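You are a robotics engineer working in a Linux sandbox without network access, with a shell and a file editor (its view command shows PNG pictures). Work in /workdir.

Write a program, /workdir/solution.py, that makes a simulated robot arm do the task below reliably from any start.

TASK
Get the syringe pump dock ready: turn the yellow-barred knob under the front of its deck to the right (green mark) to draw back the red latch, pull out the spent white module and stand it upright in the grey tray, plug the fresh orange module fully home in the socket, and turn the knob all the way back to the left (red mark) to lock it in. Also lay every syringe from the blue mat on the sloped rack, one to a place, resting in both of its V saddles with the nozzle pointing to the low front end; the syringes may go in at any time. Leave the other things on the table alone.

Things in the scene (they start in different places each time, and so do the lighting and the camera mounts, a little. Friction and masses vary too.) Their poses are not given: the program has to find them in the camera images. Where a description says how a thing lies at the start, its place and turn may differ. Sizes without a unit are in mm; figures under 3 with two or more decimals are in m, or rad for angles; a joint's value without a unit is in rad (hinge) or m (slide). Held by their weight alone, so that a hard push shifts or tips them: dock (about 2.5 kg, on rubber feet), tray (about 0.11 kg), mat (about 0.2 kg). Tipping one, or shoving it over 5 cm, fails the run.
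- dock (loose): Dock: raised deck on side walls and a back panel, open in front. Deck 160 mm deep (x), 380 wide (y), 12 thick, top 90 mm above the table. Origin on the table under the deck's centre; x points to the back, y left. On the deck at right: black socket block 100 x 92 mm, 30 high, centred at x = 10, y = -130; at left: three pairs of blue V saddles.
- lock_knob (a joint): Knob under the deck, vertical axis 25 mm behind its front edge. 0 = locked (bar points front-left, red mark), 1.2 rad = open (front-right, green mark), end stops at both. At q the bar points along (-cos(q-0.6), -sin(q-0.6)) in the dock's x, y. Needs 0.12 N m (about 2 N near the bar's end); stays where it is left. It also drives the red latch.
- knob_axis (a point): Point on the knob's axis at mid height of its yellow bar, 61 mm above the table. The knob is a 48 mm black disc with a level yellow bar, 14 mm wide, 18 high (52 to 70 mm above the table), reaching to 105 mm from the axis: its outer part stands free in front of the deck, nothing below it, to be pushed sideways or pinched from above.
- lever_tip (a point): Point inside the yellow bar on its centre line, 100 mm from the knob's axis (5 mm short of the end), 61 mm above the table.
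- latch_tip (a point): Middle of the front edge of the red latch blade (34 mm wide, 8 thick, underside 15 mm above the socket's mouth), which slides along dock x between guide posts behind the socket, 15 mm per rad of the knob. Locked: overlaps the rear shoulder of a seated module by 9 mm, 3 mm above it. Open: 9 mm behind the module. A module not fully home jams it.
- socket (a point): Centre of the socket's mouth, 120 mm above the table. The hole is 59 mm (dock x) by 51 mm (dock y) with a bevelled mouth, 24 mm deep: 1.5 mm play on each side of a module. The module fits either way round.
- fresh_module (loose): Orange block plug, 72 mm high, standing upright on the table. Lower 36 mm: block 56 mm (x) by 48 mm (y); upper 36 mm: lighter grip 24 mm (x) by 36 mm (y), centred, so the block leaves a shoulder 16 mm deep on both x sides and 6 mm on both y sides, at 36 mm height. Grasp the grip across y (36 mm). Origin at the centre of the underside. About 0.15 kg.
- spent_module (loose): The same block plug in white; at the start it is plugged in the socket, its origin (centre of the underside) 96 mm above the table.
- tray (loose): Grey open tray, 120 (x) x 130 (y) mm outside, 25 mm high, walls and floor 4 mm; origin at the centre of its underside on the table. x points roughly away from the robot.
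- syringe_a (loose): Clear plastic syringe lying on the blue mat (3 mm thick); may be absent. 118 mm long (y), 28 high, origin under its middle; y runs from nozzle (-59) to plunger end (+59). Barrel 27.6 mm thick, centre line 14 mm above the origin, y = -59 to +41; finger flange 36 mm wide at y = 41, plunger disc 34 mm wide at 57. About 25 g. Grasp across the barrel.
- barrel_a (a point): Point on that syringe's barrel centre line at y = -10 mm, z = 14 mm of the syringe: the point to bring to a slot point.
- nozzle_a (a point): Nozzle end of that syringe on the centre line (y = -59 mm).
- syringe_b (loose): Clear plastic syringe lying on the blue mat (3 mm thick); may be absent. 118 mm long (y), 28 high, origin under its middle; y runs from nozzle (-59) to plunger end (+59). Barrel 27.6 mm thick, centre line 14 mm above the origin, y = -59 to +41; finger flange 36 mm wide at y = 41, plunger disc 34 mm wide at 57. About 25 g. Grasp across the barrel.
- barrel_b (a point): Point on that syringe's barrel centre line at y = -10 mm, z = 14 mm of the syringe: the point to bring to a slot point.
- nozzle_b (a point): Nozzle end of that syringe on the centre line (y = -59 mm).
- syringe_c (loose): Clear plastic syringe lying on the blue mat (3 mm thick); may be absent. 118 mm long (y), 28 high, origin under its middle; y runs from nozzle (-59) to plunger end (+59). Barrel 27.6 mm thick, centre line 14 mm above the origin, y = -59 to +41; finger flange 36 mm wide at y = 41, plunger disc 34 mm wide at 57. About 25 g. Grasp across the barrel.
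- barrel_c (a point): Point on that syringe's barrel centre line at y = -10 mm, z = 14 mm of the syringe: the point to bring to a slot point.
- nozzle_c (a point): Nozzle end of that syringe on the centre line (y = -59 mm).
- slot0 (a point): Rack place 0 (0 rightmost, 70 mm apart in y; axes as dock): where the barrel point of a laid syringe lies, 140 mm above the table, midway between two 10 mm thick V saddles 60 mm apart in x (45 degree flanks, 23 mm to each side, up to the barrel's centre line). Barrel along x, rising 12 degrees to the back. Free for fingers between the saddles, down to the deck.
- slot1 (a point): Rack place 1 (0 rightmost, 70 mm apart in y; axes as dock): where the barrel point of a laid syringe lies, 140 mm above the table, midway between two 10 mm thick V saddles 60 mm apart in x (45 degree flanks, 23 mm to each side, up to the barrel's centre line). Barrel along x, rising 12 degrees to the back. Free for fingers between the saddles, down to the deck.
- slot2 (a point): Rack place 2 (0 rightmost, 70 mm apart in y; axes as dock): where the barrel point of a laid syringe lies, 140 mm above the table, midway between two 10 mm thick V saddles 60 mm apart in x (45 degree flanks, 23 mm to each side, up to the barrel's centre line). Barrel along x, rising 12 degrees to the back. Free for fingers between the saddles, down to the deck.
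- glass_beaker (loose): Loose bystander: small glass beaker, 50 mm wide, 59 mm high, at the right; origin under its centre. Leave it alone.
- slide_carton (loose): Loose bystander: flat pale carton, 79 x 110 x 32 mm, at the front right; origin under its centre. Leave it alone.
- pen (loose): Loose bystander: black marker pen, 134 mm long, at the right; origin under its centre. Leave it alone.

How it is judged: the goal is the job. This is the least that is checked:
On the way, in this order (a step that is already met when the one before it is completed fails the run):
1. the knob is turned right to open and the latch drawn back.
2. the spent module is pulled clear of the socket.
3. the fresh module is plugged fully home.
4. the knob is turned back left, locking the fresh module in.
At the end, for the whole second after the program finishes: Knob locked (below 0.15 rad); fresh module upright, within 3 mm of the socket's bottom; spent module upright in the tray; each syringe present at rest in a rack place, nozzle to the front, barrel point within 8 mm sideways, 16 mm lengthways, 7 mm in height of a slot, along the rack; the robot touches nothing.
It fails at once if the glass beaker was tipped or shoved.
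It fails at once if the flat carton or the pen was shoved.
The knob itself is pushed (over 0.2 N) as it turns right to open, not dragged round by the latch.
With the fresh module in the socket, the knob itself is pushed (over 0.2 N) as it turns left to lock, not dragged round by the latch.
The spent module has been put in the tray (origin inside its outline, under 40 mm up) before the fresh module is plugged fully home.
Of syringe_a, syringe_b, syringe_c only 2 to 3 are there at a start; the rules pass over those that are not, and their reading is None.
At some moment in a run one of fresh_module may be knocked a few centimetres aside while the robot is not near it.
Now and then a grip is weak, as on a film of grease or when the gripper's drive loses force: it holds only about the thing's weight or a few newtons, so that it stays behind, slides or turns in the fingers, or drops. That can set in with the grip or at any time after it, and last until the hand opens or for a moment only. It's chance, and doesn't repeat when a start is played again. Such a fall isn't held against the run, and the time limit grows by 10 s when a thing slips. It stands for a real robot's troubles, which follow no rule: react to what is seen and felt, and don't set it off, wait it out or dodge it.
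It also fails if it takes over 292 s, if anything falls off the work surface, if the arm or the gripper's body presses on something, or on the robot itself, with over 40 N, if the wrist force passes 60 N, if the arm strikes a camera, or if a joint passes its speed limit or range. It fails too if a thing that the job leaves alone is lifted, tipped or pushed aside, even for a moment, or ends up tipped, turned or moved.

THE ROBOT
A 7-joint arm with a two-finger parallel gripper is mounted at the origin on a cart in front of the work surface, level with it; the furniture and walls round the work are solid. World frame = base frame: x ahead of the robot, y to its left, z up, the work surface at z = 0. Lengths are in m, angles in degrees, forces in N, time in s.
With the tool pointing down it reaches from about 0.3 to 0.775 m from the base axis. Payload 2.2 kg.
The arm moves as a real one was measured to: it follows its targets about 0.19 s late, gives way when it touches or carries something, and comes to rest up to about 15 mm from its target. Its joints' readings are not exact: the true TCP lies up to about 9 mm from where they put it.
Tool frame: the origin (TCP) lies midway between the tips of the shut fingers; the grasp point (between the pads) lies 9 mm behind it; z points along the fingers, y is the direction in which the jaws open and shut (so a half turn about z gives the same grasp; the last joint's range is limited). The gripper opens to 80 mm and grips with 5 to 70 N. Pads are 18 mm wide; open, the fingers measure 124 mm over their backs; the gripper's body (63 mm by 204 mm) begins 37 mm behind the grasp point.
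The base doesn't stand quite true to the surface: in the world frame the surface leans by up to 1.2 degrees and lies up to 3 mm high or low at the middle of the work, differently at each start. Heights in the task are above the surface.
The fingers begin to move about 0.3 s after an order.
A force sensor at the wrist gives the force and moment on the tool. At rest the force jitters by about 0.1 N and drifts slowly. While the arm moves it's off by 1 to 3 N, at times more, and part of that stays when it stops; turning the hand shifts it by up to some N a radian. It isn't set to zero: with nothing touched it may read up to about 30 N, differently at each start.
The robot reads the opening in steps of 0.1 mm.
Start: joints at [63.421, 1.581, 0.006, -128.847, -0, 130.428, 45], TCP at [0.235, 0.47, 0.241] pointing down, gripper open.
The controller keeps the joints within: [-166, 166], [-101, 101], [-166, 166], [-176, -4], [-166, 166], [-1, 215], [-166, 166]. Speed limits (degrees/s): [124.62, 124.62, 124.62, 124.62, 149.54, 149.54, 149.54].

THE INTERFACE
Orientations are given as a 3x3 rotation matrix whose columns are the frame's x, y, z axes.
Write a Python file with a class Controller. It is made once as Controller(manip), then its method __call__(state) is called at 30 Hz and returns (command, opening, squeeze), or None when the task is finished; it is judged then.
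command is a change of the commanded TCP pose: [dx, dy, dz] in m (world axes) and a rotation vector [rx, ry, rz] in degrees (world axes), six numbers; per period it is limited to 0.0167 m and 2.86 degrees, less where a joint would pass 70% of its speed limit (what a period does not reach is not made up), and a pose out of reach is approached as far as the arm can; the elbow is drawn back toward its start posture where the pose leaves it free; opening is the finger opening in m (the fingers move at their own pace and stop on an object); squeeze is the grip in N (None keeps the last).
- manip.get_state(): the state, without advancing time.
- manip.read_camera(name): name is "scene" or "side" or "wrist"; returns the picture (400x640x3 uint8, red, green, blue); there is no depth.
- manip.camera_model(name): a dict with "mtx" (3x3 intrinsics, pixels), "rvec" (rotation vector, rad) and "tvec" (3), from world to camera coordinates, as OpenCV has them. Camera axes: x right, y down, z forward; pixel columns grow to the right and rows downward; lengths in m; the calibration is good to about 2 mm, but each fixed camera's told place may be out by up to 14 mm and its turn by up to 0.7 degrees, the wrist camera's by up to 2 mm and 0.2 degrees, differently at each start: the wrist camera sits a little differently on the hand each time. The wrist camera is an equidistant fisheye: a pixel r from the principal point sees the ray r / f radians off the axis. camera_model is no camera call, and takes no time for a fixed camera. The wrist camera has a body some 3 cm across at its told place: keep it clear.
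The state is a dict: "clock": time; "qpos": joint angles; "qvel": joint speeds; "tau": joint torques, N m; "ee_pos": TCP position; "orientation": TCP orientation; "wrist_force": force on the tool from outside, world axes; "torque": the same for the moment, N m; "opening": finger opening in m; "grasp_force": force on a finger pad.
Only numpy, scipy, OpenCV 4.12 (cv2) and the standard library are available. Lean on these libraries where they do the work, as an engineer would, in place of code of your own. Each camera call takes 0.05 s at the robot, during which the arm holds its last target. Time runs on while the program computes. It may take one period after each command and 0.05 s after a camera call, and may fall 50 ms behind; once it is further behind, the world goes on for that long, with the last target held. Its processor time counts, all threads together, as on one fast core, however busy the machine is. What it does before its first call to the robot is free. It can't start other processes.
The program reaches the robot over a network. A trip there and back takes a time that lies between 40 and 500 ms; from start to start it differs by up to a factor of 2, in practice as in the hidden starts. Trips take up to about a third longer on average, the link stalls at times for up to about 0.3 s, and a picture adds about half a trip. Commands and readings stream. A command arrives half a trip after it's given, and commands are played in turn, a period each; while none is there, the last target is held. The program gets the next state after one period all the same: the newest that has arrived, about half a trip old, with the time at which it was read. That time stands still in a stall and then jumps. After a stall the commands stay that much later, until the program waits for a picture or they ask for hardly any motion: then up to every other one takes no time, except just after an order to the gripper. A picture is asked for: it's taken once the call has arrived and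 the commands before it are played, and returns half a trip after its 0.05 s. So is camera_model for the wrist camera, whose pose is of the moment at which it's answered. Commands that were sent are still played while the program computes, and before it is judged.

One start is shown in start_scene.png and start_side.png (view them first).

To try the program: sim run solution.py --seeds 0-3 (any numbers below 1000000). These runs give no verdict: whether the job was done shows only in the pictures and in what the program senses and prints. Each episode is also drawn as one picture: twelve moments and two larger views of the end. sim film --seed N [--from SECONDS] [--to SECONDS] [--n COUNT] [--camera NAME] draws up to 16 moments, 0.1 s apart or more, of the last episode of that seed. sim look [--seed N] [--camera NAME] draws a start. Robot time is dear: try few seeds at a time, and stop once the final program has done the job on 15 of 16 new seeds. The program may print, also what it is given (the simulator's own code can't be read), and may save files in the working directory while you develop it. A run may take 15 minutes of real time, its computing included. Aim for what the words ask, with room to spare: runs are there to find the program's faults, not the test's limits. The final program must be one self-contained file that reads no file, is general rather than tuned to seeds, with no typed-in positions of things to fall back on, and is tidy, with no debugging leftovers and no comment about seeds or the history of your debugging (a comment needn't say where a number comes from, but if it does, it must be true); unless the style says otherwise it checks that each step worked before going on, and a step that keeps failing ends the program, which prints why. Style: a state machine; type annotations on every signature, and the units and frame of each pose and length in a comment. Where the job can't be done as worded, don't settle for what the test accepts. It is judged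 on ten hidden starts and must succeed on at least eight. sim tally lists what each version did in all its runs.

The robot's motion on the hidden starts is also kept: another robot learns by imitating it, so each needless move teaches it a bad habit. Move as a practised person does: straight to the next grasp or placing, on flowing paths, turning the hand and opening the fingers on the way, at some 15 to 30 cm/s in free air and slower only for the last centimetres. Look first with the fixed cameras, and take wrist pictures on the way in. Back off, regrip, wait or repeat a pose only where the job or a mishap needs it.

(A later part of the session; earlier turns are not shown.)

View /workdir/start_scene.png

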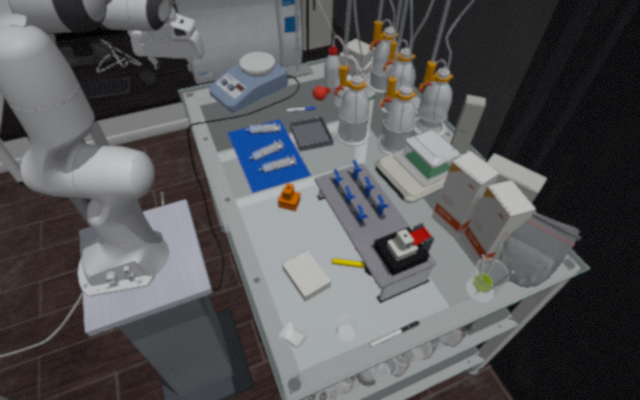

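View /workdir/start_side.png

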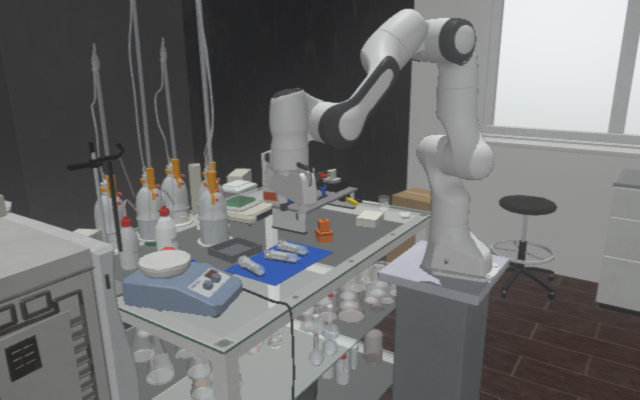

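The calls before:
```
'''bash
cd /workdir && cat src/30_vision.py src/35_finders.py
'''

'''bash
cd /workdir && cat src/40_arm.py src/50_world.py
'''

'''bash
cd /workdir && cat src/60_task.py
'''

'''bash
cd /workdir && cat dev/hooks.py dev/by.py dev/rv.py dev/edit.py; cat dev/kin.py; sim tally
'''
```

```text
# -------------------------------------------------------------------------------------- vision

# Hue and its tolerance (degrees) of the coloured things.
HUES = {Tone.ORANGE: (26.0, 15.0), Tone.YELLOW: (52.0, 14.0), Tone.RED: (0.0, 14.0), Tone.BLUE: (217.0, 25.0)}


def to_hsv(rgb: Array) -> Array:
    """Hue (degrees), saturation (0 to 1) and value (0 to 255) of an RGB array."""
    return cv2.cvtColor(rgb.astype(np.float32), cv2.COLOR_RGB2HSV)


def colour_score(hsv: Array, tone: Tone) -> Array:
    """How strongly each pixel has the tone's colour, 0 to 1; little changed by shadows."""
    hue, tolerance = HUES[tone]
    off = np.abs((hsv[..., 0] - hue + 180) % 360 - 180) / tolerance
    return np.clip(3 - 3 * off, 0, 1) * hsv[..., 1] * np.clip(hsv[..., 2] / 40, 0, 1)


def edge_response(inside: Array, outside: Array, tone: Tone) -> Array:
    """How much pairs of HSV pixels look like the inside and outside of an edge of the tone."""
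    if tone in HUES:
        return np.maximum(colour_score(inside, tone) - colour_score(outside, tone), 0)
    brighter = np.log((inside[..., 2] + 12) / (outside[..., 2] + 12))
    if tone is Tone.BLACK:
        return np.clip(-brighter, 0, 0.8) * np.clip(2 - inside[..., 2] / 60, 0, 1)
    colour_in, colour_out = (hsv[..., 1] * np.minimum(hsv[..., 2] / 40, 1) for hsv in (inside, outside))
    step = np.maximum(brighter, (-0.5 if tone is Tone.PALE else -1.0) * brighter)
    return np.minimum(step, 0.5) * np.clip(2.4 - 4 * colour_in, 0, 1) + np.maximum(colour_out - colour_in, 0)


@dataclass
class View:
    """A picture with its camera: `pose` is the camera in the world frame (m), `matrix` in pixels.
    A wrist picture also has the TCP's pose (world frame, m) and the finger opening (m)."""
    image: Array
    matrix: Array
    pose: Pose
    hand: Pose | None = None
    opening: float = 0.0

    @cached_property
    def hsv(self) -> Array:
        return to_hsv(self.image)

    def project(self, points: Array) -> Array:
        """Pixels of world points (m)."""
        local = (points - self.pose[:3, 3]) @ self.pose[:3, :3]
        if self.hand is None:
            scale = 1 / np.maximum(local[..., 2], 1e-6)
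        else:
            radius = np.hypot(local[..., 0], local[..., 1]) + 1e-12
            scale = np.arctan2(radius, local[..., 2]) / radius
        return local[..., :2] * scale[..., None] * self.matrix[0, 0] + self.matrix[:2, 2]

    def on_level(self, pixels: ArrayLike, height: float) -> Array:
        """World points (m) at z = `height` that are seen at the pixels."""
        flat = (np.asarray(pixels, float) - self.matrix[:2, 2]) / self.matrix[0, 0]
        radius = np.linalg.norm(flat, axis=-1, keepdims=True) + 1e-12
        forward = np.ones_like(radius) if self.hand is None else radius / np.tan(radius)
        rays = np.concatenate([flat, forward], -1) @ self.pose[:3, :3].T
        return self.pose[:3, 3] + rays * (height - self.pose[2, 3]) / np.minimum(rays[..., 2:], -1e-6)

    def sees(self, points: Array) -> Array:
        """Which world points (m) lie in the picture and are not hidden by the gripper."""
        pixels = self.project(points)
        inside = ((pixels > 3) & (pixels < np.array(self.image.shape[1::-1]) - 4)).all(-1)
        if self.hand is not None and len(points):
            back = inv(self.hand)
            gripper = gripper_shape(round(self.opening / MM / 2) * 2, 57)
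            inside &= ~gripper.hides(carry(back, self.pose[:3, 3]), carry(back, points))
        return inside


def sample(image: Array, pixels: Array) -> Array:
    """The image interpolated at a two-dimensional array of pixels; zero outside it."""
    return cv2.remap(image, pixels.astype(np.float32), None, cv2.INTER_LINEAR)


Placed = tuple[Shape, Pose]  # a shape and its pose in the world frame (m)
# Points (m, shape's frame), unit directions out of the shape and across the line of sight, tones.
Outline = tuple[Array, Array, Array]


def contour(view: View, shape: Shape, pose: Pose, others: Sequence[Placed] = ()) -> Outline:
    """Visible outline of a shape at a world pose (m), with the creases of its rims."""
    eye = carry(inv(pose), view.pose[:3, 3])
    sight = eye - shape.points
    first, second = ((sight * normals).sum(1) > 0 for normals in (shape.first_normals, shape.second_normals))
    sharp = (shape.first_normals * shape.second_normals).sum(1) < 0.1
    crease = first & second & sharp & (shape.tones == Tone.RIM.value)
    pick = np.flatnonzero(((first != second) | crease) & (shape.tones != Tone.UNSEEN.value))
    pick = pick[view.sees(carry(pose, shape.points[pick]))]
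    tones = shape.tones[pick]
    outward = unit(np.cross(shape.tangents[pick], sight[pick]))
    outward *= np.sign((outward * (shape.first_normals + shape.second_normals)[pick]).sum(1))[:, None]
    points = shape.points[pick] + shape.roundings[pick, None] * outward
    beside = points + 0.8 * MM * outward * ~crease[pick, None]
    crossings = shape.crossings(eye, beside)
    blends = (tones[:, None] == shape.part_tones) & (shape.part_tones != Tone.RIM.value)
    in_front = 1 - 1.5 * MM / np.linalg.norm(sight[pick], axis=1, keepdims=True)
    keep = ~((crossings < in_front) | (np.isfinite(crossings) & blends)).any(1)
    for other, other_pose in others:
        relative = inv(other_pose) @ pose
        keep &= ~other.hides(carry(relative, eye), carry(relative, beside))
    return points[keep], outward[keep], tones[keep]


def match_edges(view: View, pose: Pose, outline: Outline, reach: int) -> tuple[Array, Array, Array]:
    """Search `reach` pixels to each side of an outline for its edges. For each point: how its pixel
    moves across the edge with a twist of the pose, how far off (pixels) the edge is, and its strength."""
    points, outward, tones = outline
    pixels = view.project(carry(pose, points))
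    jacobian = np.stack([view.project(carry(pose, points + 1e-5 * axis)) - pixels for axis in np.eye(3)], -1) / 1e-5
    along = np.cross(outward, carry(inv(pose), view.pose[:3, 3]) - points)
    normals = unit(np.einsum("nij,nj->ni", jacobian, along))[:, ::-1] * [1, -1]
    normals *= np.sign(np.einsum("ni,nij,nj->n", normals, jacobian, outward))[:, None]
    steps = np.arange(-reach - 2, reach + 3)
    strips = sample(view.image, pixels[:, None] + steps[:, None] * normals[:, None]).astype(np.float32)
    hsv = to_hsv(strips)
    response = np.zeros((len(points), len(steps) - 2))
    for tone in np.unique(tones):
        response[tones == tone] = edge_response(hsv[tones == tone, :-2], hsv[tones == tone, 2:], Tone(tone))
    peaks = (response[:, 1:-1] >= response[:, :-2]) & (response[:, 1:-1] >= response[:, 2:])
    merit = np.sqrt(np.maximum(response[:, 1:-1], 0)) * np.where(peaks, 1, 0.2)
    best = (merit * (1 - 0.5 * np.abs(steps[2:-2]) / (reach + 1))).argmax(1) + 1
    rows = np.arange(len(points))
    # The edge lies at the centre of the change in light (pixel value squared) round the best place.
    near = best[:, None] + np.arange(-1, 3)
    change = np.linalg.norm(np.diff(strips ** 2, axis=1), axis=2)[rows[:, None], near] ** 2 + 1e-6
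    offsets = (change * (steps[near] + 0.5)).sum(1) / change.sum(1)
    gradient = np.einsum("ni,nij->nj", normals, jacobian)
    return np.c_[gradient, np.cross(points, gradient)], offsets, response[rows, best]


@dataclass
class Fit:
    """A fitted world pose (m), and the share of the expected outline that was found there."""
    pose: Pose
    support: float


def fit_pose(view: View, shape: Shape, guess: Pose, leeway: Sequence[float], reaches: Sequence[int],
             others: Sequence[Placed] = ()) -> Fit:
    """Refine a world pose (m) until the shape's outline lies on the picture's edges, which are sought
    within each of `reaches` (pixels) in turn. `leeway` is how far the pose may be from the guess:
    mm along, then degrees about, the shape's own axes."""
    stiffness = 1 / np.r_[np.multiply(leeway[:3], MM), np.radians(leeway[3:])] ** 2
    pose, support = guess, 0.0
    for reach in reaches:
        outline = contour(view, shape, pose, others)
        if len(outline[0]) < 25:
            return Fit(guess, 0.0)
        jacobian, offsets, strength = match_edges(view, pose, outline, reach)
        trust = np.clip(strength / 0.15, 0, 1) * 60 / max(len(offsets), 60)
        drift, twist = twist_between(guess, pose), np.zeros(6)
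        for scale in np.geomspace(reach, max(reach / 5, 0.6), 6):
            weighted = jacobian.T * trust / (scale ** 2 + (offsets - jacobian @ twist) ** 2)
            twist = np.linalg.solve(weighted @ jacobian + np.diag(stiffness), weighted @ offsets - stiffness * drift)
        pose = twisted(pose, twist)
        tolerance = np.maximum(0.5 * MM * np.linalg.norm(jacobian[:, :3], axis=1), 1.1)  # pixels
        support = float(np.mean((np.abs(offsets - jacobian @ twist) < tolerance) & (strength > 0.04)))
    return Fit(pose, support)


def fit_near(view: View, shape: Shape, guess: Pose, leeway: Sequence[float], others: Sequence[Placed] = ()) -> Fit:
    """Like fit_pose, from a guess that is some mm out. A syringe's parallel rims are easily taken
    for each other, so it is also tried shifted along its barrel."""
    fits = [fit_pose(view, shape, guess, leeway, (14, 8, 4, 2, 2), others)]
    if shape is SYRINGE:
        starts = [guess @ pose_of((shift * MM, 0, 0)) for shift in (0, -2.5, 2.5)]
        starts += [fits[0].pose @ pose_of((shift * MM, 0, 0)) for shift in (-6, -3, 3, 6)]
        for start in starts:
            if max(fit.support for fit in fits) < 0.8:
                fits.append(fit_pose(view, shape, start, leeway, (7, 4, 2, 2), others))
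    return max(fits, key=lambda fit: fit.support)


def slide_search(view: View, shape: Shape, poses: Sequence[Pose], level: float, reach: Sequence[float],
                 cell: float, others: Sequence[Placed] = ()) -> list[Fit]:
    """Slide each world pose up to `reach` (m; world x, y) to where its outline best meets the
    picture's edges, on a plan view at z = `level` with pixels of `cell` (m). Best first."""
    centre = poses[0][:2, 3]
    templates = []
    for pose in poses:
        points, outward, tones = contour(view, shape, pose, others)
        along = unit(np.cross(outward, carry(inv(pose), view.pose[:3, 3]) - points))
        flat, ahead, beside = (view.on_level(view.project(carry(pose, points + MM * step)), level)[:, :2]
                               for step in (0, along, outward))
        normals = (ahead - flat)[:, ::-1] * [1, -1]
        normals *= np.sign((normals * (beside - flat)).sum(1))[:, None]
        octants = np.round(np.arctan2(normals[:, 1], normals[:, 0]) / (np.pi / 4)).astype(int) % 8
        if len(points) > 20:
            templates.append((pose, np.round((flat - centre) / cell).astype(int), octants, tones))
    if not templates:
        return []
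    extent = np.max([np.abs(cells).max(0) for _, cells, _, _ in templates], 0)
    slide = np.ceil(np.divide(reach, cell)).astype(int)
    xs, ys = (centre[i] + cell * np.arange(-extent[i] - slide[i], extent[i] + slide[i] + 1) for i in (0, 1))
    plan = np.stack([*np.meshgrid(xs, ys, indexing="ij"), np.full((len(xs), len(ys)), level)], -1)
    hsv = to_hsv(sample(cv2.GaussianBlur(view.image, (0, 0), 0.7), view.project(plan)))
    neighbours = [np.roll(hsv, (-dx, -dy), (0, 1))
                  for dx, dy in ((1, 0), (1, 1), (0, 1), (-1, 1), (-1, 0), (-1, -1), (0, -1), (1, -1))]
    maps = {}
    for tone in np.unique(np.concatenate([tones for *_, tones in templates])):
        raw = [edge_response(neighbours[k - 4], neighbours[k], Tone(tone)) for k in range(8)]
        for k in range(8):
            directed = np.clip((raw[k] - np.maximum(raw[k - 2], raw[k - 6]) * 0.7) / 0.15, 0, 1)
            maps[tone, k] = cv2.blur(cv2.dilate(directed, np.ones((3, 3))), (3, 3))
    fits = []
    for pose, cells, octants, tones in templates:
        total = np.zeros(2 * slide + 1, np.float32)
        for (row, column), octant, tone in zip(cells + extent, octants, tones):
            total += maps[tone, octant][row:row + total.shape[0], column:column + total.shape[1]]
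        best = np.unravel_index(total.argmax(), total.shape)
        fits.append(Fit(shifted(pose, [*(best - slide) * cell, 0]), float(total.max()) / len(cells)))
    return sorted(fits, key=lambda fit: -fit.support)


def blobs(view: View, mask: Array, level: float, least_pixels: int) -> list[Array]:
    """The mask's connected regions as world points (m) at z = `level`, largest first."""
    count, labels, stats, _ = cv2.connectedComponentsWithStats(mask.astype(np.uint8))
    order = sorted(range(1, count), key=lambda label: -stats[label, cv2.CC_STAT_AREA])
    return [view.on_level(np.argwhere(labels == label)[:, ::-1], level)
            for label in order if stats[label, cv2.CC_STAT_AREA] >= least_pixels]

# ----------------------------------------------------------------------------- finding things

REACH = (0.28, 0.80)  # m from the base axis: nothing outside this ring can be part of the job


def in_reach(point: Array) -> bool:
    """Whether a world point (m) lies ahead of the robot and within its reach."""
    return bool(point[0] > REACH[0] * 0.8 and REACH[0] < np.hypot(point[0], point[1]) < REACH[1])


def best_fit(fits: Sequence[Fit], least_support: float) -> Fit | None:
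    """The best supported fit, if it is good enough."""
    return max((fit for fit in fits if fit.support >= least_support), key=lambda fit: fit.support, default=None)


def find_dock(view: View) -> Fit | None:
    """The dock in a fixed camera's picture, sought round everything that could be its red latch."""
    fits = []
    for latch in blobs(view, colour_score(view.hsv, Tone.RED) > 0.45, 0.143, 25):
        if in_reach(latch.mean(0)):
            poses = [pose_of((*latch.mean(0)[:2], 0), yaw) @ pose_of((-0.054, 0.130, 0)) for yaw in range(-30, 31, 5)]
            found = slide_search(view, DOCK, poses, 0.11, (0.02, 0.02), 0.004)
            fits += [fit_pose(view, DOCK, fit.pose, (20, 20, 1, 0.3, 0.3, 5), (4, 3, 2)) for fit in found[:1]]
    return best_fit(fits, 0.4)


def find_tray(view: View, dock: Pose) -> Fit | None:
    """The tray in a fixed camera's picture, sought over the arm's reach apart from the dock."""
    fits = []
    for x, y in product((0.41, 0.63), (-0.36, -0.12, 0.12, 0.36)):
        poses = [pose_of((x, y, dock[2, 3]), yaw) for yaw in range(-32, 33, 8)]
        for fit in slide_search(view, TRAY, poses, 0.015, (0.11, 0.12), 0.004)[:2]:
            if in_reach(fit.pose[:3, 3]) and not over_deck(dock, fit.pose[:3, 3], 0.04):
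                fits.append(fit)
    fits = sorted(fits, key=lambda fit: -fit.support)[:4]
    return best_fit([fit_pose(view, TRAY, fit.pose, (10, 10, 1, 0.3, 0.3, 6), (3, 2), [(DOCK, dock)]) for fit in fits], 0.4)


def over_deck(dock: Pose, point: Array, margin: float = 0.0) -> bool:
    """Whether a world point (m) is above or below the deck grown by a margin (m)."""
    return bool((np.abs(carry(inv(dock), point)[:2]) < np.array([0.080, 0.190]) + margin).all())


def find_fresh(view: View, table: float) -> Fit | None:
    """The orange module, taken as upright on the table at z = `table` (m)."""
    fits = []
    for blob in blobs(view, colour_score(view.hsv, Tone.ORANGE) > 0.45, table + 0.03, 80):
        if in_reach(blob.mean(0)):
            poses = [pose_of((*blob.mean(0)[:2], table), yaw) for yaw in range(0, 180, 15)]
            fits += [fit_pose(view, FRESH, fit.pose, (10, 10, 1, 0.3, 0.3, 10), (3, 2))
                     for fit in slide_search(view, FRESH, poses, table + 0.03, (0.015, 0.015), 0.002)[:4]]
    return best_fit(fits, 0.5)


def find_syringes(view: View, table: float) -> list[Fit]:
    """The syringes on the blue mat: the pale islands within the largest blue region."""
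    blue = colour_score(view.hsv, Tone.BLUE)
    outlines, _ = cv2.findContours((blue > 0.5).astype(np.uint8), cv2.RETR_EXTERNAL, cv2.CHAIN_APPROX_SIMPLE)
    if not outlines:
        return []
    mat = cv2.fillConvexPoly(np.zeros(blue.shape, np.uint8), cv2.convexHull(max(outlines, key=cv2.contourArea)), 1)
    pale = (cv2.erode(mat, np.ones((3, 3))) > 0) & (view.hsv[..., 1] < 0.45)
    pale = cv2.morphologyEx(pale.astype(np.uint8), cv2.MORPH_OPEN, np.ones((4, 4)))
    level, found = table + SYRINGE_ON_MAT, []
    for blob in blobs(view, pale, level, 60):
        yaw = np.degrees(np.arctan2(*np.linalg.eigh(np.cov(blob[:, :2].T))[1][::-1, 1]))
        poses = [pose_of(blob.mean(0), yaw + turn + half) for turn in (0, -12, 12) for half in (0, 180)]
        fits = [fit_pose(view, SYRINGE, fit.pose, (10, 10, 1, 0.3, 0.3, 10), (3, 2, 2))
                for fit in slide_search(view, SYRINGE, poses, level, (0.02, 0.02), 0.002)[:4]]
        found += [fit for fit in [best_fit(fits, 0.5)] if fit]
    return found
```

```text
# -------------------------------------------------------------------------------------- motion

PERIOD = 1 / 30        # s
LOOP_DELAY = 0.33      # s from giving a command to reading its effect: the arm's lag and the network
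PICTURE_AGE = 0.09     # s by which a picture is older than the reading that comes back with it
FREE_SPEED = 0.28      # m/s
NEAR_SPEED = 0.11      # m/s, within a few centimetres of things
TOUCH_SPEED = 0.035    # m/s, into contact
ACCELERATION = 0.6     # m/s^2
TURN_LENGTH = 0.0038   # m of travel that take as long as one degree of turn
BUMP_FORCE = 25.0      # N; more than this is a collision
PAD_DEPTH = 0.009      # m from the TCP back to the grasp point
# Hand yaw less the hand's bearing from the base (degrees) that keeps the last joint in range.
YAW_RANGE = (-114.0, 205.0)
DOWNWARD = np.diag([1.0, -1.0, -1.0, 1.0])  # tool frame of a hand that points straight down


class Tracking(Enum):
    """What is done about the arm falling short of its commands."""
    LOOSE = auto()   # nothing: fast travel
    EXACT = auto()   # it is corrected: the hand is free and slow
    LEVEL = auto()   # likewise, but not in height
    FROZEN = auto()  # the correction stays as it is: the hand touches something, or takes a picture


class Mishap(Exception):
    """A step did not work; the message says how."""


def hand_at(aim: Aim) -> Pose:
    """World pose of the TCP (m) for an aim."""
    return pose_of(aim[:3], *aim[3:]) @ DOWNWARD


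def aim_for(hand: Pose) -> Aim:
    """Aim for a world pose of the TCP (m), its yaw on the side that the last joint can reach."""
    yaw, pitch, roll = Rotation.from_matrix((hand @ DOWNWARD)[:3, :3]).as_euler("ZYX", degrees=True)
    middle = np.degrees(np.arctan2(hand[1, 3], hand[0, 3])) + np.mean(YAW_RANGE)
    return np.r_[hand[:3, 3], middle + (yaw - middle + 180) % 360 - 180, pitch, roll]


def tilt(aim: Aim) -> float:
    """Degrees by which an aim's fingers point away from straight down."""
    return 180 - lean(hand_at(aim))


def strain(aim: Aim) -> float:
    """Degrees by which an aim is beyond the comfortable range of the wrist's joints."""
    turn = aim[3] - np.degrees(np.arctan2(aim[1], aim[0]))
    spare = max(tilt(aim) - 20, 0)  # tilting the hand uses up some of the last joint's range
    outward = np.degrees(np.arcsin(hand_at(aim)[:2, 2] @ unit(aim[:2])))
    radius = np.hypot(aim[0], aim[1])
    return float(max(YAW_RANGE[0] + spare - turn, turn - YAW_RANGE[1] + spare, 0)
                 + max(outward - np.interp(radius, (0.33, 0.55), (15, 55)), 0)
                 + max(-outward - np.interp(radius, (0.52, 0.78), (60, 0)), 0))


def raised(aim: Aim, height: float) -> Aim:
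    """The aim moved up by a height (m)."""
    return aim + [0, 0, height, 0, 0, 0]


def backed_off(aim: Aim, distance: float) -> Aim:
    """The aim drawn back along the fingers by a distance (m)."""
    return aim - np.r_[hand_at(aim)[:3, 2] * distance, 0, 0, 0]


def leg(start: Aim, end: Aim, speed: float) -> Path:
    """Straight path at up to `speed` (m/s)."""
    return np.c_[np.linspace(start, end, 8), np.full(8, speed)]


def arch(start: Aim, end: Aim, top: float, corner: float, bulge: float) -> Path:
    """Path that rises to z = `top` (m) and comes down again in quarter ellipses, each a share `corner`
    of the way, and bows towards the robot by `bulge` (m). The hand turns as it travels."""
    across = (1 - np.cos(np.linspace(0, np.pi, 49))) / 2
    aims = start + across[:, None] * (end - start)
    climb, descent = (1 - np.sqrt(1 - np.maximum(1 - share / corner, 0) ** 2) for share in (across, 1 - across))
    aims[:, 2] = top - (top - start[2]) * climb - (top - end[2]) * descent
    aims[:, 0] -= bulge * np.sin(np.pi * across) ** 2
    return np.c_[aims, np.full(len(across), FREE_SPEED)]


def path_length(path: Path) -> float:
    """Distance (m) that the TCP travels along a path."""
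    return float(np.linalg.norm(np.diff(path[:, :3], axis=0), axis=1).sum())


def approach(start: Aim, end: Aim, slow: float = 0.012) -> Path:
    """Path that lines up early, comes straight in, and takes the last `slow` metres gently."""
    depth = max((end[:3] - start[:3]) @ hand_at(end)[:3, 2], slow * 1.5)
    lined_up = backed_off(end, max(0.6 * depth, slow * 1.2))
    near = backed_off(end, slow)
    return np.vstack([leg(start, lined_up, NEAR_SPEED), leg(lined_up, near, NEAR_SPEED), leg(near, end, TOUCH_SPEED)])


def timed(path: Path) -> Array:
    """Aims along a path, one per period: corners rounded, from rest to rest."""
    scale = np.r_[1, 1, 1, [TURN_LENGTH] * 3]
    length = np.r_[0, np.cumsum(np.linalg.norm(np.diff(path[:, :6], axis=0) * scale, axis=1) + 1e-9)]
    marks = np.linspace(0, length[-1], int(length[-1] / MM) + 5)
    pitch = marks[1]
    dense = make_interp_spline(length, path, k=1)(marks)
    pad = min(12, len(marks) - 1)
    mirrored = np.pad(dense[:, :6], ((pad, pad), (0, 0)), "reflect", reflect_type="odd")
    aims = gaussian_filter1d(mirrored, pad / 3, axis=0, truncate=3)[pad:-pad]
    bend = np.linalg.norm(np.gradient(np.gradient(aims * scale, pitch, axis=0), pitch, axis=0), axis=1)
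    # Joints set limits too: reaching in or out near the base turns the elbow fast, and the last
    # joint has to undo the swing of the base as well as turn the hand.
    radius, bearing = np.hypot(aims[:, 0], aims[:, 1]), np.degrees(np.arctan2(aims[:, 1], aims[:, 0]))
    reaching = np.hypot(np.gradient(radius, pitch), np.gradient(aims[:, 2], pitch)) + 1e-6
    twisting = np.abs(np.gradient(aims[:, 3] - bearing, pitch)) + 1e-6
    squares = np.min([dense[:, 6], 0.5 * radius / reaching, 78 / twisting, np.sqrt(ACCELERATION / (bend + 1e-6))], 0) ** 2
    squares[[0, -1]] = 0
    ramp = 2 * ACCELERATION * marks
    squares = np.minimum(np.minimum.accumulate(squares - ramp) + ramp,
                         np.minimum.accumulate((squares + ramp)[::-1])[::-1] - ramp)
    speeds = np.sqrt(np.maximum(squares, 0))
    times = np.r_[0, np.cumsum(2 * pitch / (speeds[1:] + speeds[:-1]))]
    return make_interp_spline(times, aims, k=1)(np.linspace(0, times[-1], int(times[-1] / PERIOD) + 2)[1:])


class Arm:
    """Streams commands so that the TCP follows aims, and watches the grip and the wrist force."""

    def __init__(self, manip: Any) -> None:
        self.manip = manip
        self.state: dict[str, Any] = manip.get_state()
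        self.readings: deque[dict[str, Any]] = deque([self.state], maxlen=4)
        self.aim = aim_for(self.hand)
        self.sent = self.aim.copy()      # the commanded pose, as an aim
        self.bias = np.zeros(6)          # added to the aim to make up for friction and load
        self.history: deque[Array] = deque(maxlen=45)  # clock (s) and commanded pose
        self.opening = 0.08              # m, as ordered
        self.squeeze = 20.0              # N
        self.held_width: float | None = None  # m, while something is gripped
        self.guarded = True              # whether a large force is a mishap
        self.tare = self.raw_wrench
        model = manip.camera_model("wrist")
        self.wrist_matrix: Array = model["mtx"]
        self.wrist_mount = inv(self.hand) @ camera_pose(model)  # camera in the tool frame, m

    @property
    def clock(self) -> float:
        """Time (s) of the newest reading."""
        return float(self.state["clock"])

    @property
    def hand(self) -> Pose:
        """World pose of the TCP (m) as the joints read."""
        pose = pose_of(self.state["ee_pos"])
        pose[:3, :3] = self.state["orientation"]
        return pose

    @property
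    def measured(self) -> Aim:
        """Where the hand is, as an aim."""
        aim = aim_for(self.hand)
        aim[3] += 360 * round((self.aim[3] - aim[3]) / 360)
        return aim

    @property
    def raw_wrench(self) -> Array:
        """Force (N) and moment about the TCP (N m) in world axes, averaged over the last readings."""
        return np.mean([np.r_[reading["wrist_force"], reading["torque"]] for reading in self.readings], 0)

    @property
    def force(self) -> Array:
        """Force on the tool since it was last zeroed (N, world axes)."""
        return (self.raw_wrench - self.tare)[:3]

    def contact_point(self, depth: float) -> Array:
        """World x, y (m, from the TCP) at which the tool is pushed up, `depth` (m) below the TCP."""
        fx, fy, fz, mx, my, _ = self.raw_wrench - self.tare
        return np.array([-depth * fx - my, mx - depth * fy]) / max(fz, 1.0)

    def zero_force(self) -> None:
        """Take the present force as that of touching nothing."""
        self.tare = self.raw_wrench

    def observe(self, state: dict[str, Any]) -> None:
        """Take in a reading; while the link stalls, the same one comes again."""
        if state["clock"] > self.clock:
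            self.state = state
            self.readings.append(state)

    def correct(self, height: bool) -> None:
        """Disturbance observer: move the bias towards what the arm falls short of its delayed commands."""
        past = np.array(self.history)
        moments = self.clock - LOOP_DELAY + np.linspace(-0.12, 0.12, 5)
        delayed = np.array([np.interp(moments, past[:, 0], column) for column in past[:, 1:].T])
        # The shortfall along a moving axis is mostly error in the delay, so it is not believed.
        rates = np.ptp(delayed, axis=1) / 0.24 * np.r_[1, 1, 1, [TURN_LENGTH] * 3]
        belief = 1 / (1 + (rates / 0.015) ** 2 + (np.linalg.norm(rates) / 0.14) ** 8)
        belief[2] *= height
        limit = np.r_[[0.015] * 3, [3.0] * 3]
        shortfall = np.clip(delayed.mean(1) - self.measured, -limit, limit)
        self.bias += PERIOD / 0.15 * belief * (shortfall - self.bias)

    def tick(self, aim: Aim, tracking: Tracking) -> Steps[None]:
        """One period towards an aim."""
        self.history.append(np.r_[self.clock, self.sent])
        if tracking in (Tracking.EXACT, Tracking.LEVEL):
            self.correct(tracking is Tracking.EXACT)
        elif tracking is Tracking.LOOSE:
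            self.bias *= 0.95
        change = aim + self.bias - self.sent
        change /= max(1, np.linalg.norm(change[:3]) / 0.016, np.linalg.norm(change[3:]) / 2.7)
        turn = hand_at(self.sent + change)[:3, :3] @ hand_at(self.sent)[:3, :3].T
        self.aim, self.sent = aim, self.sent + change
        yield np.r_[change[:3], Rotation.from_matrix(turn).as_rotvec(degrees=True)], self.opening, self.squeeze
        if self.held_width is not None and self.state["opening"] < self.held_width - 0.006:
            raise Mishap("it slipped out of the fingers")
        if self.guarded and np.linalg.norm(self.force) > BUMP_FORCE:
            raise Mishap("the hand ran into something")

    def follow(self, path: Path, tracking: Tracking, until: Callable[[], bool] | None = None) -> Steps[bool]:
        """Follow a path; stop early, and return True, when `until` holds."""
        for aim in timed(path):
            yield from self.tick(aim, tracking)
            if until is not None and until():
                return True
        return False

    def hold(self, longest: float, tracking: Tracking, until: Callable[[], bool] | None = None) -> Steps[bool]:
        """Keep the aim for up to `longest` seconds; return True as soon as `until` holds."""
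        for _ in range(round(longest / PERIOD)):
            if until is not None and until():
                return True
            yield from self.tick(self.aim, tracking)
        return False

    def settle(self, tracking: Tracking = Tracking.FROZEN) -> Steps[None]:
        """Let the arm catch up with its aim and all but stop."""
        arrival = self.clock + LOOP_DELAY

        def calm() -> bool:
            first = self.readings[0]
            speed = np.linalg.norm(self.state["ee_pos"] - first["ee_pos"]) / max(self.clock - first["clock"], PERIOD)
            return bool(self.clock > arrival and speed < 0.025 and np.abs(self.state["qvel"]).max() < 8)

        yield from self.hold(1.5, tracking, calm)
        # What the controller could not reach in a period is not made up, so take up any such loss.
        lost = np.abs(self.sent - self.measured) > np.r_[[0.016] * 3, [4.0] * 3]
        self.sent = np.where(lost, self.measured, self.sent)

    def ease(self) -> None:
        """Aim at the height that the hand has, so that it stops pressing down."""
        self.aim = np.r_[self.aim[:2], self.measured[2], self.aim[3:]]

    def retreat(self, offset: Array) -> Steps[None]:
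        """Stop pressing on anything, and back off by a world offset (m) from where the hand is."""
        self.guarded, start = False, self.measured
        yield from self.follow(leg(start, start + np.r_[offset, 0, 0, 0], NEAR_SPEED), Tracking.LOOSE)
        yield from self.settle(Tracking.LOOSE)
        self.zero_force()
        self.guarded = True

    def move_fingers(self, opening: float) -> Steps[float]:
        """Order an opening (m) and wait until the fingers have reached it or stopped; return the opening."""
        self.held_width, self.opening, start = None, opening, self.state["opening"]

        def stopped() -> bool:
            now = self.state["opening"]
            still = abs(now - self.readings[0]["opening"]) < 0.0004
            return abs(now - opening) < 0.003 or (still and abs(now - start) > 0.002)

        yield from self.hold(2.0, Tracking.FROZEN, stopped)
        return float(self.state["opening"])

    def wrist_view(self) -> View:
        """Picture from the wrist camera, posed between the readings before and after it."""
        asked, before = self.clock, self.hand
        image = self.manip.read_camera("wrist")
        self.observe(self.manip.get_state())
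        share = min(PICTURE_AGE / max(self.clock - asked, PERIOD), 1.0)
        hand = twisted(self.hand, share * twist_between(self.hand, before))
        return View(image, self.wrist_matrix, hand @ self.wrist_mount, hand, self.state["opening"])

    def fixed_view(self, name: str) -> View:
        """Picture from a fixed camera."""
        model = self.manip.camera_model(name)
        return View(self.manip.read_camera(name), model["mtx"], camera_pose(model))


def camera_pose(model: dict[str, Array]) -> Pose:
    """World pose (m) of a camera from its OpenCV model."""
    pose = pose_of(model["tvec"])
    pose[:3, :3] = cv2.Rodrigues(np.asarray(model["rvec"], float))[0]
    return inv(pose)

# --------------------------------------------------------------------------------------- world

CLEARANCE = 0.025  # m kept from things while travelling


@dataclass(eq=False)
class Thing:
    """Something to be moved. Its poses are in the world frame, m."""
    name: str
    shape: Shape
    hull: Shape
    pose: Pose             # where it was last seen
    home: Pose             # where it was at the start
    placed: bool = False   # it is where it belongs
    dropped: bool = False  # it may lie anyhow
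    lost: bool = False     # it must be searched for

    @property
    def centre(self) -> Array:
        """Its middle in the world frame, m."""
        return carry(self.pose, self.hull.centre)


def resting_poses(thing: Thing, point: Array) -> list[Pose]:
    """The ways in which a thing can lie with its middle over a world point (m) of a level surface."""
    if thing.shape is SYRINGE:
        return [pose_of(point + [0, 0, 0.015], yaw) for yaw in range(0, 360, 10)]
    # Upright, on either kind of side, upside down: height of the middle (m), pitch, roll, yaws that differ.
    stances = ((0.036, 0, 0, 180), (0.028, 90, 0, 360), (0.024, 0, 90, 360), (0.036, 0, 180, 180))
    return [pose_of(point + [0, 0, height], yaw, pitch, roll) @ pose_of(-thing.hull.centre)
            for height, pitch, roll, span in stances for yaw in range(0, span, 15)]


class World:
    """What is known of the scene (world frame, m), and how pictures update it."""

    def __init__(self, view: View) -> None:
        """Find everything in a picture from the scene camera."""
        dock = find_dock(view)
        tray = dock and find_tray(view, dock.pose)
        fresh, syringes = find_fresh(view, 0.0), find_syringes(view, 0.0)
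        for name, found in (("dock", dock), ("tray", tray), ("fresh module", fresh), ("syringes", syringes)):
            if not found:
                raise Mishap(f"the scene camera does not show the {name}")
        self.dock, self.tray = dock.pose, tray.pose
        self.knob = 0.0                 # rad
        self.scene_shift = np.zeros(3)  # m: corrects places found with the scene camera
        self.spent = Thing("spent module", SPENT, MODULE_HULL, self.seat, self.seat)
        self.fresh = Thing("fresh module", FRESH, MODULE_HULL, fresh.pose, fresh.pose)
        self.syringes: list[Thing] = []
        for fit in syringes:
            self.add_syringe(fit.pose)

    def add_syringe(self, pose: Pose) -> None:
        """Note one more syringe, at a world pose (m)."""
        self.syringes.append(Thing(f"syringe {len(self.syringes) + 1}", SYRINGE, SYRINGE_HULL, pose, pose))

    @property
    def things(self) -> list[Thing]:
        """Everything that is to be moved."""
        return [self.spent, self.fresh, *self.syringes]

    @property
    def seat(self) -> Pose:
        """World pose (m) of a module that is fully home."""
        return self.dock @ SEAT

    def on_table(self, pose: Pose, height: float = 0.0) -> Pose:
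        """The world pose set square on the plane the dock stands on, its origin `height` (m) above it."""
        local = inv(self.dock) @ pose
        return self.dock @ pose_of((*local[:2, 3], height), heading(local))

    def from_scene(self, pose: Pose, height: float = 0.0) -> Pose:
        """A world pose (m) found with the scene camera, corrected and set `height` (m) above the table."""
        return self.on_table(shifted(pose, self.scene_shift), height)

    def others(self, but: Thing | None = None) -> list[Placed]:
        """The solids of all things whose place is known, but one."""
        return [(thing.hull, thing.pose) for thing in self.things if thing is not but and not thing.lost]

    def is_seated(self, module: Thing) -> bool:
        """Whether a module was seen fully home."""
        local = inv(self.seat) @ module.pose
        return bool(np.abs(local[:3, 3]).max() < 0.004 and lean(local) < 4)

    def is_in_tray(self, module: Thing) -> bool:
        """Whether a module was seen standing on the tray's floor."""
        local = inv(self.tray) @ module.pose
        return bool(lean(local) < 6 and np.abs(local[:2, 3]).max() < 0.04 and local[2, 3] < 0.014)

    def rack_place(self, syringe: Thing) -> int | None:
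        """The rack place in which a syringe was seen lying as it should, if any."""
        for place, pose in enumerate(RACK_PLACES):
            local = inv(self.dock @ pose) @ syringe.pose
            if (np.abs(local[:3, 3]) < (0.012, 0.005, 0.005)).all() and local[0, 0] > np.cos(np.radians(6)):
                return place
        return None

    def is_in_place(self, thing: Thing) -> bool:
        """Whether a thing was seen where the job wants it."""
        if thing.shape is SYRINGE:
            return self.rack_place(thing) is not None
        return self.is_in_tray(thing) if thing is self.spent else self.is_seated(thing)

    def free_place(self) -> int:
        """The next rack place: the farthest of those needed, so that no syringe is carried over another."""
        free = set(range(3)) - {self.rack_place(syringe) for syringe in self.syringes if syringe.placed}
        waiting = sum(not syringe.placed for syringe in self.syringes)
        return sorted(free)[-min(waiting, len(free))]

    def distance(self, points: Array, but: Thing | None) -> Array:
        """Distance (m) of world points from everything but one thing."""
        solids = [(DOCK_HULL, self.dock), (TABLE_HULL, self.dock), (BAR, self.dock @ bar_pose(self.knob)),
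                  (TRAY, self.tray), (BEHIND_TRAY, pose_of(self.tray[:3, 3])), *self.others(but)]
        return np.min([shape.distance(carry(inv(pose), points)) for shape, pose in solids], 0)

    def see_dock(self, view: View) -> None:
        """Refine the dock's pose from a wrist picture; what is in or on it moves along."""
        others = self.others()
        fit = fit_pose(view, DOCK, self.dock, (8, 8, 6, 0.7, 0.7, 1.5), (12, 6, 3, 2), others)
        if fit.support < 0.65:
            poses = [self.dock @ pose_of(yaw=turn) for turn in range(-6, 7, 2)]
            found = slide_search(view, DOCK, poses, self.dock[2, 3] + 0.1, (0.05, 0.05), 0.003, others)
            fit = best_fit([fit] + [fit_pose(view, DOCK, rough.pose, (10, 10, 10, 1, 1, 2), (12, 6, 3, 2), others)
                                    for rough in found[:2]], 0.45)
        if fit is None:
            raise Mishap("the wrist camera does not find the dock")
        for thing in self.things:
            if self.is_seated(thing) or (thing.placed and thing.shape is SYRINGE):
                thing.pose = fit.pose @ inv(self.dock) @ thing.pose
        self.dock = fit.pose

    def calibrate_scene(self, view: View) -> None:
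        """See the dock in a first wrist picture, and correct the scene camera's finds by the difference."""
        rough = self.dock[:3, 3]
        self.see_dock(view)
        self.scene_shift = (self.dock[:3, 3] - rough) * [1, 1, 0]
        self.tray = self.from_scene(self.tray)
        for thing in (self.fresh, *self.syringes):
            thing.pose = thing.home = self.from_scene(thing.pose, SYRINGE_ON_MAT * (thing.shape is SYRINGE))

    def see_knob(self, view: View) -> None:
        """Measure the knob's angle from its bar."""
        angles = np.arange(-0.15, KNOB_OPEN + 0.16, 0.01)
        spots = [(-radius, side, 0.064) for radius in np.arange(0.045, 0.1, 0.005) for side in (-0.005, 0, 0.005)]
        pixels = view.project(np.array([carry(self.dock @ bar_pose(angle), spots) for angle in angles]))
        yellow = colour_score(to_hsv(sample(view.image, pixels)), Tone.YELLOW).mean(1)
        if yellow.max() < 0.1:
            raise Mishap("the knob's bar cannot be seen")
        self.knob = float(np.average(angles, weights=np.maximum(yellow - 0.6 * yellow.max(), 0)))

    def see_tray(self, view: View) -> None:
        """Refine the tray's pose from a wrist picture."""
        others = [(DOCK_HULL, self.dock), *self.others()]
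        poses = [self.tray @ pose_of(yaw=turn) for turn in (-6, -3, 0, 3, 6)]
        found = slide_search(view, TRAY, poses, self.tray[2, 3] + 0.015, (0.03, 0.03), 0.002, others)
        fit = best_fit([fit_pose(view, TRAY, rough.pose, (8, 8, 5, 0.7, 0.7, 4), (8, 4, 2), others)
                        for rough in found[:2]], 0.4)
        if fit is None:
            raise Mishap("the wrist camera does not find the tray")
        self.tray = fit.pose

    def hiding(self, thing: Thing) -> list[Placed]:
        """What can hide a thing in a picture."""
        return [(DOCK, self.dock), (TRAY, self.tray), *self.others(thing)]

    def see(self, view: View, thing: Thing, reach: float = 0.03) -> None:
        """Find a resting thing in a wrist picture, within `reach` (m) of where it should be."""
        others = self.hiding(thing)
        leeway = (10, 10, 10, 12, 12, 12) if thing.dropped else (10, 10, 5, 1, 2, 8)
        fits = [fit_near(view, thing.shape, thing.pose, leeway, others)]
        if fits[0].support < 0.7:
            poses = [spun(thing.pose, turn) for turn in range(0, 360, 12)]
            found = slide_search(view, thing.shape, poses, thing.centre[2], (reach, reach), 0.002, others)
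            fits += [fit_pose(view, thing.shape, rough.pose, leeway, (10, 5, 3, 2), others) for rough in found[:4]]
        # What is found where it was expected needs less evidence.
        fit = best_fit(fits, 0.65) or best_fit(fits[:1], 0.5)
        if fit is None:
            thing.lost = True
            raise Mishap("it is not where it was expected")
        thing.pose = fit.pose

    def search(self, view: View, thing: Thing, middle: Array, reach: float) -> Fit | None:
        """The best sighting of a thing lying anyhow within `reach` (m) of a world point, on table or dock."""
        others, fits = self.hiding(thing), []
        table = self.on_table(pose_of(middle))[:3, 3]
        for height in (0.0, 0.090, 0.125) if over_deck(self.dock, middle, reach) else (0.0,):
            poses = resting_poses(thing, table + [0, 0, height])
            found = slide_search(view, thing.shape, poses, table[2] + height + thing.hull.centre[2], (reach, reach), 0.0025)
            for rough in found[:10]:
                fit = fit_pose(view, thing.shape, rough.pose, (15, 15, 15, 15, 15, 15), (6, 4, 3, 2, 2), others)
                if self.is_plausible(thing, fit.pose):
                    shown, whole = (len(contour(view, thing.shape, fit.pose, cover)[0]) for cover in (others, ()))
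                    fits.append(Fit(fit.pose, fit.support * min(1.0, shown / (0.75 * whole + 1))))
        return best_fit(fits, 0.6)

    def is_plausible(self, thing: Thing, pose: Pose) -> bool:
        """Whether a thing could rest at a world pose (m): on the table or dock, and not inside another."""
        centre = carry(pose, thing.hull.centre)
        lowest = carry(inv(self.dock) @ pose, thing.hull.points)[:, 2].min()
        floor, ceiling = (0.075, 0.16) if over_deck(self.dock, centre) else (-0.015, 0.03)
        return (in_reach(centre) and floor < lowest < ceiling
                and all(shape.distance(carry(inv(other), centre[None]))[0] > 0.005 for shape, other in self.others(thing)))
```

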